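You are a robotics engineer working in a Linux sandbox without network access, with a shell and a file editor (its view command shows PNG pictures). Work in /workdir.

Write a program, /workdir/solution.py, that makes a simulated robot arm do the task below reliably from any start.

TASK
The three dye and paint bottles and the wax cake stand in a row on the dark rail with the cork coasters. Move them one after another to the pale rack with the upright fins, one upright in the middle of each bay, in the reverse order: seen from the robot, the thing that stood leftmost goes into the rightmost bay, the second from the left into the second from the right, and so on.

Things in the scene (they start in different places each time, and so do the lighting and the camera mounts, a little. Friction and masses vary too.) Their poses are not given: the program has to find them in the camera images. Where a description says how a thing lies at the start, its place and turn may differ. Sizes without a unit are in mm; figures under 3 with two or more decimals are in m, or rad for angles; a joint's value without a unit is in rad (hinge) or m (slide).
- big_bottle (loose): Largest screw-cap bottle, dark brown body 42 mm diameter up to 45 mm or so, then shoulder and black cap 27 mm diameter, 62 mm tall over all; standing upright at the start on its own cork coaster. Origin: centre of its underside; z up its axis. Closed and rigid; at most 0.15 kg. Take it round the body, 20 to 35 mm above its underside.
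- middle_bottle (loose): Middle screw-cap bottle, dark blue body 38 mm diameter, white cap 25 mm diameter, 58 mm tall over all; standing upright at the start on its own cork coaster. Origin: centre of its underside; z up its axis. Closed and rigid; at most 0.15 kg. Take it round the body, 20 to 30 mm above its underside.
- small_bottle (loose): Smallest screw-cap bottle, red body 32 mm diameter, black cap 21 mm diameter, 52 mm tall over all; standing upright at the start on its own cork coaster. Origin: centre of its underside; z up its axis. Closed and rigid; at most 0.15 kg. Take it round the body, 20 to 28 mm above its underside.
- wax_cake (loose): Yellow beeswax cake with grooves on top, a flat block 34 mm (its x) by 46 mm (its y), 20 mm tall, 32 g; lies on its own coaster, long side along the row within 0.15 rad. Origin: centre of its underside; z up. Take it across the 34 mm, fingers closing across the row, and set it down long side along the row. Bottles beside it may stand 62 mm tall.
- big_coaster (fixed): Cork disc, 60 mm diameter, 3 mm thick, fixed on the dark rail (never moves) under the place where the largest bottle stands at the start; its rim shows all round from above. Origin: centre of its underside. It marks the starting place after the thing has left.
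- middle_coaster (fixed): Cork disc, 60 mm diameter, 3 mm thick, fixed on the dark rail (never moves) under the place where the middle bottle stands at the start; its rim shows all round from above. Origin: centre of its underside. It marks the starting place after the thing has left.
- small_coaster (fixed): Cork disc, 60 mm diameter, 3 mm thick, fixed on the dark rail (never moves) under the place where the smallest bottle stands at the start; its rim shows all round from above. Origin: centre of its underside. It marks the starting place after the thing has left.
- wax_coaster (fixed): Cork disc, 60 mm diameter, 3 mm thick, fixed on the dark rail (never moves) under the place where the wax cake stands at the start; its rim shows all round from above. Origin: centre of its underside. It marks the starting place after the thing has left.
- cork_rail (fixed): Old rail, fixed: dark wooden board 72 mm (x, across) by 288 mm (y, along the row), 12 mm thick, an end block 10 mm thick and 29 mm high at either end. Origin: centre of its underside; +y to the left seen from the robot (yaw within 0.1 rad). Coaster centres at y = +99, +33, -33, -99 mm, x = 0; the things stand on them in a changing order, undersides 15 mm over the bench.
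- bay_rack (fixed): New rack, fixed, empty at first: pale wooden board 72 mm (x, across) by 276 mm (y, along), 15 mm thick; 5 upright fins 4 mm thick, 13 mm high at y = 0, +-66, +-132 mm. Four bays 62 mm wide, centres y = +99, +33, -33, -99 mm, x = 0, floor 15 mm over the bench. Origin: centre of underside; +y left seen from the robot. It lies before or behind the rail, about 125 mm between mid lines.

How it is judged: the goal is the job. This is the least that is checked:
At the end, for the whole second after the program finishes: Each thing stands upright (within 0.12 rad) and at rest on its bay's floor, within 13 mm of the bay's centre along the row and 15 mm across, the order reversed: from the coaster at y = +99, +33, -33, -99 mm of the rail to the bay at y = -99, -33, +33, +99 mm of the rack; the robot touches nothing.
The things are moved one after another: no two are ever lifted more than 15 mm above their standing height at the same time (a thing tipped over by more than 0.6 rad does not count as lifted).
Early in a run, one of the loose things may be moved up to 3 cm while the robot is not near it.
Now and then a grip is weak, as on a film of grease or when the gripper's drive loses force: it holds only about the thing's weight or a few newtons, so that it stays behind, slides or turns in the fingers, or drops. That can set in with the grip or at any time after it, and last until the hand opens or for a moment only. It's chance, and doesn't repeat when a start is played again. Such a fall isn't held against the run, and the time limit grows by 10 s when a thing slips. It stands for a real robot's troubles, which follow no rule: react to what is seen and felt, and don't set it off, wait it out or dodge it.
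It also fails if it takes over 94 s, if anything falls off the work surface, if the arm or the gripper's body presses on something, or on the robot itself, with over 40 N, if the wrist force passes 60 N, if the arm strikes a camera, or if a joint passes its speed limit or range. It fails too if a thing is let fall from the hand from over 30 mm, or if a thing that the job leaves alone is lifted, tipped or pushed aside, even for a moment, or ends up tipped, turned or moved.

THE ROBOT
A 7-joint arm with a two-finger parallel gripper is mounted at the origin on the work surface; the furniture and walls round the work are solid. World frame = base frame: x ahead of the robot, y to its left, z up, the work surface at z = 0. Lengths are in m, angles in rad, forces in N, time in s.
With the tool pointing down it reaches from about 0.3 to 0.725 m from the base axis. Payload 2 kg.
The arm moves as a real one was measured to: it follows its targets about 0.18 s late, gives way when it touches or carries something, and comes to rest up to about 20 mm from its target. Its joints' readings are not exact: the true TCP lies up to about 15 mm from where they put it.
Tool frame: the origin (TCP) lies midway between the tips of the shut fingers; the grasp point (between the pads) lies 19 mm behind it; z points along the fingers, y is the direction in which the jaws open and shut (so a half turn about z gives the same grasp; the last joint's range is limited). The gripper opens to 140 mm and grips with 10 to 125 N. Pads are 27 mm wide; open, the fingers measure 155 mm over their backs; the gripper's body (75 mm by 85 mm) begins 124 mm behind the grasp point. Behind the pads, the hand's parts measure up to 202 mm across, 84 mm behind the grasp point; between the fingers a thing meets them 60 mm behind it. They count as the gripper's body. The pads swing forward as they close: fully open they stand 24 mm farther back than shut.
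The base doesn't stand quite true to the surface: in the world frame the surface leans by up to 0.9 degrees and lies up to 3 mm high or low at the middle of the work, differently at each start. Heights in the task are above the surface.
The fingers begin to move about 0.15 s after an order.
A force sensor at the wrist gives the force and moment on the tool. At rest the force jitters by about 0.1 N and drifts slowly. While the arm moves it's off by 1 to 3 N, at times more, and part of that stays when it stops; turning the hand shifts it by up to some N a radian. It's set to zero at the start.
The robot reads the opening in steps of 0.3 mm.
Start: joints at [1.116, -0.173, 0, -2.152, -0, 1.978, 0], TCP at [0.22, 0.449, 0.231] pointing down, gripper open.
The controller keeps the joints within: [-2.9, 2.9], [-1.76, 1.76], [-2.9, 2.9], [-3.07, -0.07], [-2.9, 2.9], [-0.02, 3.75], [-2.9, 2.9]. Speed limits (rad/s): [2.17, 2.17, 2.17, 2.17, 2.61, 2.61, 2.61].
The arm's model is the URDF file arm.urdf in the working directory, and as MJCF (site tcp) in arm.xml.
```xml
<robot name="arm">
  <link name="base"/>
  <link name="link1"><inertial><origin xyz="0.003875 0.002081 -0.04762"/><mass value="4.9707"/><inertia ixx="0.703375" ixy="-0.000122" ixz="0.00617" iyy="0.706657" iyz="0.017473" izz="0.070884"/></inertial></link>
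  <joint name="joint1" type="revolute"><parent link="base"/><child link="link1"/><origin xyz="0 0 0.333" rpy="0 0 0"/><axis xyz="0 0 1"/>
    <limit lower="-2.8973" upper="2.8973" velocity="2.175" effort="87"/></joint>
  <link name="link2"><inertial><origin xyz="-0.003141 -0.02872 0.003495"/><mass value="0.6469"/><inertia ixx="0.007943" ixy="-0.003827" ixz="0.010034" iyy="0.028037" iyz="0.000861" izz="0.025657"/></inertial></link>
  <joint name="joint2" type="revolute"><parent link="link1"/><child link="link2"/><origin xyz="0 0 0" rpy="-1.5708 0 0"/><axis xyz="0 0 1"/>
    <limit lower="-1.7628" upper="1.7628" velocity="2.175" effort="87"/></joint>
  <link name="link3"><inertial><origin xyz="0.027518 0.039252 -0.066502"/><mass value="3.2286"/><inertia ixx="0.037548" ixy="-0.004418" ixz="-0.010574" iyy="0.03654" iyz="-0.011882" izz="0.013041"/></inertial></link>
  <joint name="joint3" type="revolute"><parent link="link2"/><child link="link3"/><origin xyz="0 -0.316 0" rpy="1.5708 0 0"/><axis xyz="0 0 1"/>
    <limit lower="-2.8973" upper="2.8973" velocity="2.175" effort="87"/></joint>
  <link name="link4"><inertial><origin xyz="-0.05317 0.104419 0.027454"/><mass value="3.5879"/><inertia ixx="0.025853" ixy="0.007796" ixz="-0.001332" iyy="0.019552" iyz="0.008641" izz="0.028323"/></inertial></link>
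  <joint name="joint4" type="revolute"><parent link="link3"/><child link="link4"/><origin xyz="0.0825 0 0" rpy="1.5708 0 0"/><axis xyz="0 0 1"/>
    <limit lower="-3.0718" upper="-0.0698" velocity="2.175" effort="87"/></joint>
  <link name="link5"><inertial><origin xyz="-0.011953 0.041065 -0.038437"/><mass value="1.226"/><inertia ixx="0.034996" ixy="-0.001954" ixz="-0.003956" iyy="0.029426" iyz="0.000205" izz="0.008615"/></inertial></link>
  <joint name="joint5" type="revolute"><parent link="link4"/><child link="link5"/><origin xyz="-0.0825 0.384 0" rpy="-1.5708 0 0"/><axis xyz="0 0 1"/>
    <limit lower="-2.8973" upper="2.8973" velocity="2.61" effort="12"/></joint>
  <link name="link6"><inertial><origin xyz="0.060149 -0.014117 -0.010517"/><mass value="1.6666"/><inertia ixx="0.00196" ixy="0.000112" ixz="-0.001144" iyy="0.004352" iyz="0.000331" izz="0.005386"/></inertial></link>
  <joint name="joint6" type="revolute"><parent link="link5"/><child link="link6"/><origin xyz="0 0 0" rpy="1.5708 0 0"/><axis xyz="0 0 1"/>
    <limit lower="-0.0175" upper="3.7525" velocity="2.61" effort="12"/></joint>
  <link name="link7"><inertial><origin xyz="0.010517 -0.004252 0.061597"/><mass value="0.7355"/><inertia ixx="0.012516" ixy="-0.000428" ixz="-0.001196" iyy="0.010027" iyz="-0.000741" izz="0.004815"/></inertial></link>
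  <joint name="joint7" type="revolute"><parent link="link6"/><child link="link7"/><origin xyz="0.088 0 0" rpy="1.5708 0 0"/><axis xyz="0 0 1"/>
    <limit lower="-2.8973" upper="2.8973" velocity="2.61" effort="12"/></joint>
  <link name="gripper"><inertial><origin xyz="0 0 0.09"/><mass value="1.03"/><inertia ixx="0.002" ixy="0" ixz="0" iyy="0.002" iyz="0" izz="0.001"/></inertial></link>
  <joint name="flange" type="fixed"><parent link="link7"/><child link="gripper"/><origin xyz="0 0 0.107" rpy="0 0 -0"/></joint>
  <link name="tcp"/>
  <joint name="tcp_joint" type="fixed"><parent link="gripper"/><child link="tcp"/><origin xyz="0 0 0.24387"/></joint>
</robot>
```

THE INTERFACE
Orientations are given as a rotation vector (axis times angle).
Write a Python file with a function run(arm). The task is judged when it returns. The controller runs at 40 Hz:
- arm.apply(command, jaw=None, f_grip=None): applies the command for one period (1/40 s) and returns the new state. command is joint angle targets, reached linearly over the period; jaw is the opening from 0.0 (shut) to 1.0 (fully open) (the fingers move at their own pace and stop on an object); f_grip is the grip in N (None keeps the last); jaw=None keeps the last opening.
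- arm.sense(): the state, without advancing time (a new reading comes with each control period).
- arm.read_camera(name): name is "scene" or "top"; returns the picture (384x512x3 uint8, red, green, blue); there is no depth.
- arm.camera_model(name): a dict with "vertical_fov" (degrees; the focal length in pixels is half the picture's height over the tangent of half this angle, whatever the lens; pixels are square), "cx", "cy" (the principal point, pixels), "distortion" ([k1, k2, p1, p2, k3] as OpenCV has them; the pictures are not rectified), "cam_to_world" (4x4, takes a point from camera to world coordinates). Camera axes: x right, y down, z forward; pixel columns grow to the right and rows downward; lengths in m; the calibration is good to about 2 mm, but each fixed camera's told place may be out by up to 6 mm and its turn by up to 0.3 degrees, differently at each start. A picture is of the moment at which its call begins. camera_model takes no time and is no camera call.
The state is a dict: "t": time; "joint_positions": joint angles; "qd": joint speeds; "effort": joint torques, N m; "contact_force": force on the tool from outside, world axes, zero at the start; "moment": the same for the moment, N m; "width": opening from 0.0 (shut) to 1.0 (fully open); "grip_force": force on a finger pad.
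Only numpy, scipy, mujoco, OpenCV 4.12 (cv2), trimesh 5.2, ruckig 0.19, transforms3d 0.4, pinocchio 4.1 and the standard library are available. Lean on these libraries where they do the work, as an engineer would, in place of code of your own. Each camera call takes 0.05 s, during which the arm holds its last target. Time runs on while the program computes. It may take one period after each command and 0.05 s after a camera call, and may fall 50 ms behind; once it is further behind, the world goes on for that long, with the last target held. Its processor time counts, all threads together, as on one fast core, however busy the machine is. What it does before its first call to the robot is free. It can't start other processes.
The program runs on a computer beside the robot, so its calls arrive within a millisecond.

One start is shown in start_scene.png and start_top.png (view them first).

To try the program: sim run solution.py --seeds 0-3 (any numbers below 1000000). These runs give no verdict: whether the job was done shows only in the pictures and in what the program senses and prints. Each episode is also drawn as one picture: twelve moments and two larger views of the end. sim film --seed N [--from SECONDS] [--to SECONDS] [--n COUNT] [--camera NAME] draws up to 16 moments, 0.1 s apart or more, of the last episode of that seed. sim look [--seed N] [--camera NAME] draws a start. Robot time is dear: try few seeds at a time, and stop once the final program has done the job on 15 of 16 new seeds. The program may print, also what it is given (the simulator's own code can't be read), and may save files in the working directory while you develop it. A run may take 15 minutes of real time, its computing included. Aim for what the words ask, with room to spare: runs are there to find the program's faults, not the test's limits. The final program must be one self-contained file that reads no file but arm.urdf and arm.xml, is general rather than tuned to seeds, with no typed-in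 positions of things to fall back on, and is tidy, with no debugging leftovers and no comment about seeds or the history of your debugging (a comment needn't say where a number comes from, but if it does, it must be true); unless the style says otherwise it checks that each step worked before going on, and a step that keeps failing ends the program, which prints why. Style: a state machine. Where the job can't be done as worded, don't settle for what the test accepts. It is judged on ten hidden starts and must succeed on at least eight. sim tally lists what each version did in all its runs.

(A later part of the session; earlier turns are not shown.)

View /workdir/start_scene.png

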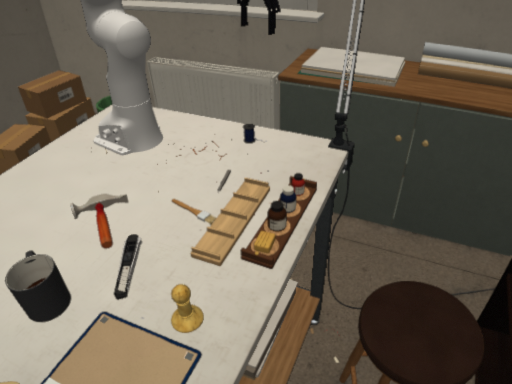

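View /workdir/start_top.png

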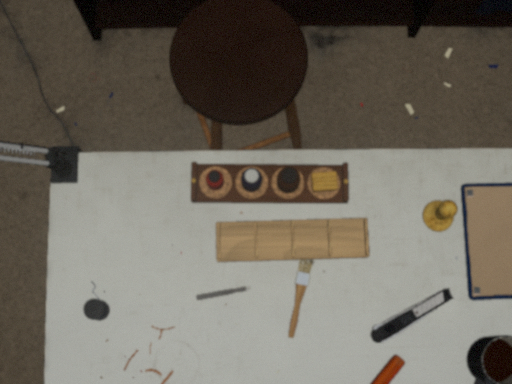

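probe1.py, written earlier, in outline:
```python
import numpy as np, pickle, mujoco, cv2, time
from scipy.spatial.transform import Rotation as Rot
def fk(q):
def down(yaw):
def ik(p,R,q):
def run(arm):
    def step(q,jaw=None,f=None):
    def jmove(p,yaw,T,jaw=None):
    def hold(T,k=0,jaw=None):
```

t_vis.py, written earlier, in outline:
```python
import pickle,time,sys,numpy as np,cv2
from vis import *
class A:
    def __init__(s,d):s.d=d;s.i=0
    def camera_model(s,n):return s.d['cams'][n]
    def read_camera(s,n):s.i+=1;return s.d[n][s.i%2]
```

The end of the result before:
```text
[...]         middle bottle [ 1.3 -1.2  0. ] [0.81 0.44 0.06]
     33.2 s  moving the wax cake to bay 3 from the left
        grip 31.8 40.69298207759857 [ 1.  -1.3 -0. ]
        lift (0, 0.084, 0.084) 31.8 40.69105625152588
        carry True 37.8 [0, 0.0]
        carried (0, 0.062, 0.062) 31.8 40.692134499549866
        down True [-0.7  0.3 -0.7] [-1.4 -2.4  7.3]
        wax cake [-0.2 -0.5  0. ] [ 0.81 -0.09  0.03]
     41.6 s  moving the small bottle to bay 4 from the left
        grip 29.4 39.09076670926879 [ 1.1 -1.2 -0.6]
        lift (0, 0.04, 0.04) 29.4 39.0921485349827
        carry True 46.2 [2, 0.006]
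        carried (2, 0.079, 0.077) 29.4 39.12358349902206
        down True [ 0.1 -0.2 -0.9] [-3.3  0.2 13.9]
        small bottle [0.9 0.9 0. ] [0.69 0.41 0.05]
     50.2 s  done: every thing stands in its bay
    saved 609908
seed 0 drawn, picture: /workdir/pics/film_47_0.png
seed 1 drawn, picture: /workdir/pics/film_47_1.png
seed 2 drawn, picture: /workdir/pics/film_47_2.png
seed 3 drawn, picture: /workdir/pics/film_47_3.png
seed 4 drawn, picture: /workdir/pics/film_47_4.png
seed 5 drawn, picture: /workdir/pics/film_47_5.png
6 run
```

```bash
cd /workdir; cat > v7.py <<'E'
import pickle,sys,numpy as np
np.set_printoptions(precision=1,suppress=True)
from probe1 import fk
d=pickle.load(open(sys.argv[1],'rb'));t0,t1=map(float,sys.argv[2:4]);k=int(sys.argv[4])
for s in [s for s in d['log'] if t0<=s['t']<=t1][::k]: print(f"{s['t']:.2f} w{s['width']*140:.1f} g{s['grip_force']:.1f}",fk(s['joint_positions'])[0]*1e3,s['contact_force'],np.round(s['moment']*100))
E
python v7.py data/r_698843.pkl 26.2 30.3 3; echo; python v7.py data/r_101698.pkl 17.6 19.2 3; echo;  python v7.py data/r_313171.pkl 26.6 28 2
```

View /workdir/pics/film_47_1.png

```text
26.21 w67.9 g0.0 [ 558.6 -173.9   45.2] [-0.6  1.6 -1. ] [ 8.  8. -1.]
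26.28 w67.9 g0.0 [ 558.5 -173.9   34.8] [-1.3  1.  -1.2] [ 6.  8. -3.]
26.36 w67.9 g0.0 [ 558.7 -173.9   28.3] [-1.5  1.3 -1.5] [ 8.  5. -4.]
26.43 w67.9 g0.0 [ 559.  -174.    25.8] [-1.5  0.7 -1.2] [ 6.  5. -2.]
26.51 w67.9 g0.0 [ 559.3 -174.1   26. ] [-1.7  1.3 -0.4] [10.  8. -4.]
26.58 w67.9 g0.0 [ 559.7 -174.2   26.8] [-1.4  1.1  0.3] [ 9.  7. -4.]
26.66 w67.9 g0.0 [ 559.8 -174.    26.8] [-1.3  1.   0.2] [ 6.  7. -2.]
26.73 w67.9 g0.0 [ 559.5 -173.7   26.6] [-1.6  1.   0.3] [ 8.  7. -1.]
26.81 w58.1 g0.0 [ 559.3 -173.5   26.4] [-1.4  0.9  0.1] [ 8.  6. -3.]
26.88 w39.5 g0.0 [ 559.2 -173.3   26.3] [-1.5  1.1  0. ] [ 8.  6. -2.]
26.96 w31.8 g40.7 [ 560.  -173.5   27.6] [-1.9  1.   0.5] [-5. 10. -1.]
27.08 w31.8 g40.7 [ 559.8 -173.4   27.8] [-1.3  1.  -0.3] [ 8.  4. -4.]
27.16 w31.8 g40.8 [ 559.1 -173.2   27.3] [-1.5  1.1 -0.7] [ 9.  8. -3.]
27.23 w33.6 g6.1 [ 559.6 -173.4   28.6] [-1.5  1.2 -2.2] [10.  8. -2.]
27.31 w33.6 g4.6 [ 560.8 -173.6   35. ] [-1.6  1.  -1. ] [ 9.  6. -4.]
27.38 w33.6 g4.5 [ 561.3 -173.6   43.6] [-1.4  1.7  1.2] [ 9.  5. -2.]
27.46 w33.6 g4.5 [ 561.4 -173.5   48.8] [-1.5  1.   1.2] [ 8.  5. -4.]
27.58 w33.6 g4.5 [ 561.1 -173.4   49.5] [-1.6  1.1 -0.4] [ 6.  8. -3.]
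27.66 w33.6 g4.5 [ 561.1 -173.3   49.5] [-1.6  0.9 -0.5] [ 7.  8. -3.]
27.78 w33.6 g4.5 [ 557.  -172.1   49. ] [-1.1  1.1 -0.4] [ 7. -3. -1.]
27.86 w33.6 g4.5 [ 549.9 -170.4   48.8] [ 1.1  1.1 -0.2] [  1. -24.  -1.]
27.98 w33.6 g4.5 [ 526.1 -163.4   48.6] [-1.4  0.8 -1.3] [ 4. 10. -3.]
28.11 w33.6 g4.5 [ 498.2 -140.2   49. ] [-2.1 -0.8  0. ] [-26.  23.  -3.]
28.18 w33.6 g4.5 [ 485.6 -116.3   49.4] [-1.7 -0.6  0.6] [-22.   4.   6.]
28.31 w33.6 g4.5 [468.8 -71.6  49.8] [-1.8  3.1 -0.4] [38. 11. -4.]
28.38 w33.6 g4.5 [459.8 -49.6  50. ] [-1.3  2.9 -0.2] [37.  1. -4.]
28.51 w33.6 g4.5 [444.8 -27.9  49.7] [-1.4  3.8  0.3] [42. 14. -6.]
28.63 w33.6 g4.5 [436.  -23.4  49.6] [-2.6  1.6 -0.5] [17. 19. -6.]
28.71 w33.6 g4.5 [435.1 -24.2  49.7] [-1.9  1.2 -0.4] [ 4. 14. -4.]
28.78 w33.6 g4.5 [435.4 -24.6  49.9] [-0.9  1.6 -0.3] [13.  1. -2.]
28.91 w33.6 g4.5 [436.5 -24.6  50.6] [-1.2  1.4 -0.4] [10.  5. -4.]
28.98 w33.6 g4.5 [436.9 -24.6  50.7] [-1.1  1.6 -0. ] [10.  5. -4.]
29.06 w33.6 g4.5 [437.  -24.6  49.6] [-1.2  1.6 -0.5] [ 9.  4. -2.]
29.13 w33.6 g4.5 [437.3 -24.7  47.9] [-1.2  1.7 -0.4] [11.  5. -2.]
29.21 w33.6 g4.5 [437.7 -24.7  46. ] [-1.4  1.6 -0.5] [11.  5. -3.]
29.28 w33.6 g4.5 [438.  -24.7  44. ] [-1.5  1.6 -0.3] [12.  4. -5.]
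29.36 w33.6 g4.5 [438.2 -24.7  42. ] [-1.3  1.3 -0.2] [11.  4. -2.]
29.43 w33.6 g4.5 [438.4 -24.7  40.2] [-1.3  1.5 -0.3] [11.  5. -4.]
29.51 w33.6 g4.5 [438.7 -24.7  38.5] [-1.3  1.7 -0.2] [10.  3. -3.]
29.58 w33.6 g4.5 [439.  -24.8  36.9] [-1.1  1.2 -0.3] [11.  4. -3.]
29.66 w33.6 g4.5 [439.2 -24.8  35.4] [-1.   1.4 -0.3] [10.  4. -3.]
29.73 w33.6 g4.5 [439.5 -24.8  33.8] [-1.5  1.5 -0.3] [11.  4. -3.]
29.81 w33.6 g4.5 [439.8 -24.8  32.2] [-1.6  1.4 -0.4] [10.  2. -3.]
29.88 w33.6 g4.5 [440.  -24.8  30.6] [-1.3  1.5 -0.3] [11.  4. -4.]
29.96 w33.6 g4.5 [440.2 -24.8  28.9] [-1.   1.6 -0.3] [11.  4. -1.]
30.03 w33.6 g4.5 [440.3 -24.8  27.1] [-1.3  1.4 -0.2] [12.  3. -2.]
30.11 w33.6 g4.7 [440.2 -24.8  25.3] [-1.8  1.4  0.9] [ 9. 11. -4.]
30.18 w33.9 g4.6 [440.2 -24.8  23.8] [-1.8  1.7  0.4] [12. 10. -4.]
30.26 w33.9 g4.5 [440.2 -24.8  22.5] [-1.7  1.7  0.5] [12. 11. -2.]

17.62 w67.9 g0.0 [ 437.  -331.5   31.6] [-0.1 -2.6 -1.5] [-3.  5. -3.]
17.69 w67.9 g0.0 [ 437.4 -331.6   27.6] [-0.5 -2.7 -1.2] [-4.  6. -2.]
17.77 w67.9 g0.0 [ 437.8 -331.6   27.1] [-0.1 -3.  -0.2] [-4. -2. -3.]
17.84 w67.9 g0.0 [ 438.3 -331.7   27.9] [-0.2 -2.5  0.3] [-1.  4. -2.]
17.92 w67.9 g0.0 [ 438.4 -331.7   28.1] [-0.2 -2.6  0.1] [-2.  4. -3.]
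17.99 w67.9 g0.0 [ 438.3 -331.5   28. ] [-0.2 -2.6  0.1] [-1.  4. -1.]
18.07 w64.0 g0.0 [ 438.  -331.3   27.8] [-0.1 -2.5  0.2] [-2.  5. -3.]
18.14 w45.5 g0.0 [ 438.  -331.3   27.7] [-0.1 -2.8  0.1] [-1.  5. -2.]
18.22 w32.2 g38.6 [ 438.4 -331.5   28.4] [ 0.5 -4.3  0.7] [-27. -19.  -2.]
18.29 w32.2 g38.6 [ 438.8 -331.6   29.2] [-0.1 -3.   0.1] [-5.  5. -3.]
18.42 w31.5 g44.4 [ 438.3 -331.    28.7] [-0.3 -3.1 -0.3] [-5.  7. -4.]
18.49 w32.9 g23.9 [ 438.4 -331.    29.1] [-0.5 -2.7 -2. ] [ 3. 13. -3.]
18.57 w32.9 g20.0 [ 439.3 -331.7   33.9] [-0.4 -2.6 -1.5] [-2.  4. -3.]
18.64 w32.9 g19.8 [ 439.8 -332.1   42.5] [-0.5 -2.5  0.3] [-3.  5. -2.]
18.72 w32.9 g19.8 [ 439.9 -332.1   49.3] [-0.2 -3.   1.7] [-2.  6. -2.]
18.79 w32.9 g19.8 [ 439.8 -332.    51. ] [-0.1 -2.9 -0.2] [-3.  5. -2.]
18.92 w32.9 g19.8 [ 439.7 -331.7   51. ] [-0.1 -2.9 -0.6] [-1.  8. -2.]
19.04 w32.9 g19.8 [ 440.2 -331.2   51. ] [-0.8 -3.3 -0.5] [-4. 13. -3.]
19.12 w32.9 g19.8 [ 442.  -330.5   51.2] [-1.6 -2.8 -0.1] [-1. 20. -3.]

26.61 w67.9 g0.0 [ 444.1 -240.    40.3] [-0.3  0.5 -1.1] [9. 2. 1.]
26.66 w67.9 g0.0 [ 444.2 -239.9   33.6] [-0.5  0.6 -1. ] [11.  1. -0.]
26.71 w67.9 g0.0 [ 444.4 -239.9   28.7] [-0.7  0.  -1.6] [11.  2. -0.]
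26.76 w67.9 g0.0 [ 444.6 -239.9   25.6] [-0.6 -0.2 -1.2] [10.  4.  0.]
26.81 w67.9 g0.0 [ 444.9 -239.9   24.1] [-1.  -0.1 -0.4] [ 9.  0. -0.]
26.86 w67.9 g0.0 [ 445.1 -239.9   24. ] [-0.9 -0.   0.3] [10. -1.  1.]
26.91 w67.9 g0.0 [ 445.4 -240.    24.5] [-0.5 -0.   0.5] [ 7. -3.  1.]
26.96 w67.9 g0.0 [ 445.7 -240.1   24.9] [-0.8  0.   0.4] [ 6. -5. -1.]
27.01 w67.9 g0.0 [ 445.7 -240.2   25.1] [-0.7  0.2  0.3] [ 7. -0.  0.]
27.06 w67.9 g0.0 [ 445.7 -240.1   25. ] [-1.   0.2  0.1] [9. 3. 1.]
27.11 w67.9 g0.0 [ 445.7 -240.1   25. ] [-0.9  0.  -0.1] [ 9.  4. -0.]
27.16 w64.0 g0.0 [ 445.8 -240.1   25.1] [-0.6  0.2  0.1] [8. 2. 2.]
27.21 w51.8 g0.0 [ 445.8 -240.    25.1] [-0.8  0.1 -0.1] [10.  1. -0.]
27.26 w39.5 g0.0 [ 445.8 -239.9   25. ] [-1.7  0.7 -0.1] [19. 17. -2.]
27.31 w34.3 g35.6 [ 446.3 -240.1   25.8] [-1.2  0.3  0.6] [ 9. 16.  1.]
27.36 w34.3 g35.6 [ 446.5 -240.1   26.1] [-0.7  0.4 -0.1] [ 8. -4.  0.]
27.46 w34.3 g35.6 [ 446.  -239.7   25.7] [-1.  -0.1 -0.3] [11.  1.  1.]
27.51 w34.3 g35.7 [ 445.7 -239.4   25.5] [-1.1  0.   0.5] [ 2. -1. -1.]
27.56 w34.3 g35.7 [ 445.8 -239.5   25.6] [-1.2 -0.1 -1.4] [12.  8.  0.]
27.61 w34.3 g35.7 [ 446.2 -239.7   27.1] [-1.2 -0.3 -2.5] [9. 0. 1.]
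27.66 w34.3 g35.7 [ 446.6 -239.9   31. ] [-1.  -0.1 -1.8] [10.  1. -1.]
27.71 w34.3 g35.7 [ 446.7 -240.    36.7] [-0.5  0.2 -0.2] [8. 2. 0.]
27.76 w34.3 g35.7 [ 446.8 -239.9   42.5] [-0.8  0.4  1.1] [8. 2. 1.]
27.81 w34.3 g35.7 [ 446.7 -239.8   46.4] [-0.7 -0.5  1.5] [ 9.  2. -1.]
27.86 w34.3 g35.7 [ 446.8 -239.8   47.9] [-0.9  0.1  0.6] [10.  1.  1.]
27.96 w34.3 g35.7 [ 446.7 -239.7   48.1] [-0.7  0.  -0.4] [8. 1. 3.]
```

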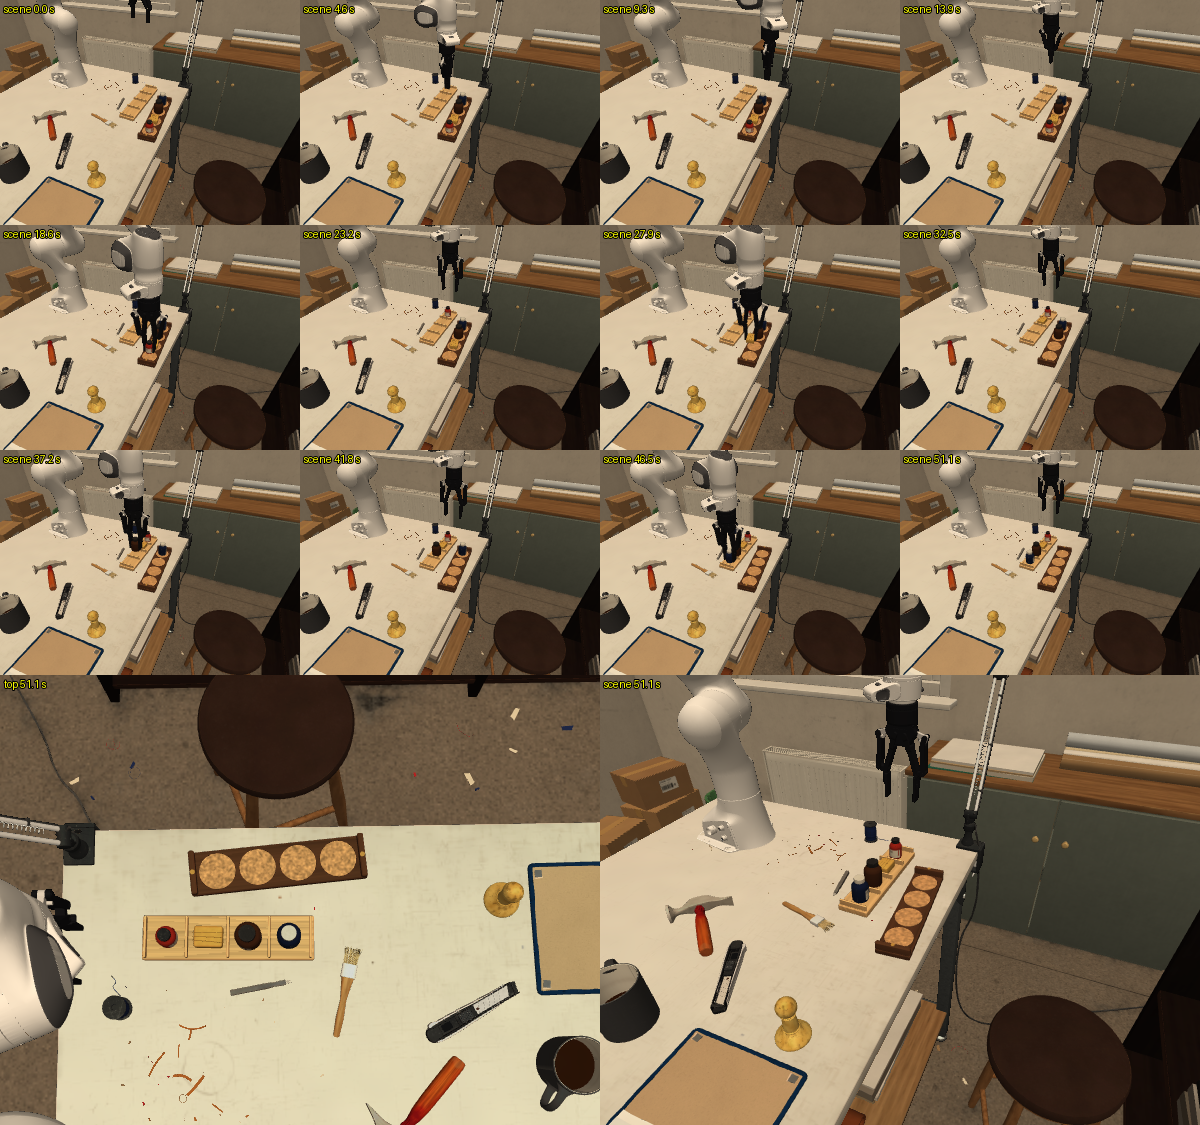

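```bash
cd /workdir; cat src/a_head.py src/b_vision.py src/c_arm.py > vis.py; cat > v8.py <<'E'
from t_vis import *
for i in range(0,16,2):
    V=Vision(A(pickle.load(open(f'data/s{i}.pkl','rb'))));pic=V.survey()
    u,v=V.top.project(np.array([.6,.19,.02])).astype(int);w=pic[v-30:v+30,max(u-25,0):u+30].max(2)<.2
    vv,uu=np.nonzero(cv2.erode(w.astype('uint8'),np.ones((7,7))));print(V.top.on_plane((uu.mean()+max(u-25,0),vv.mean()+v-30),.02)*1e3)
L=[[rings((.02,0),(.02,.6))+(.6,.19,0)]]
im=np.clip(V.first_scene*200,0,255).astype('uint8');im2=np.clip(pic*200,0,255).astype('uint8')
for c,i in((V.scene,im),(V.top,im2)):cv2.polylines(i,[cv2.convexHull(c.project(L[0][0]).astype('int32'))],True,(0,255,0),1)
cv2.imwrite('m.png',np.hstack([im,im2])[...,::-1])
E
python v8.py
```

View /workdir/m.png

```text
[601.55 190.4   20.  ]
[601.49 192.91  20.  ]
[591.77 192.64  20.  ]
[594.54 191.11  20.  ]
[596.57 186.79  20.  ]
[596.01 197.36  20.  ]
[594.61 193.09  20.  ]
[593.26 197.71  20.  ]
```

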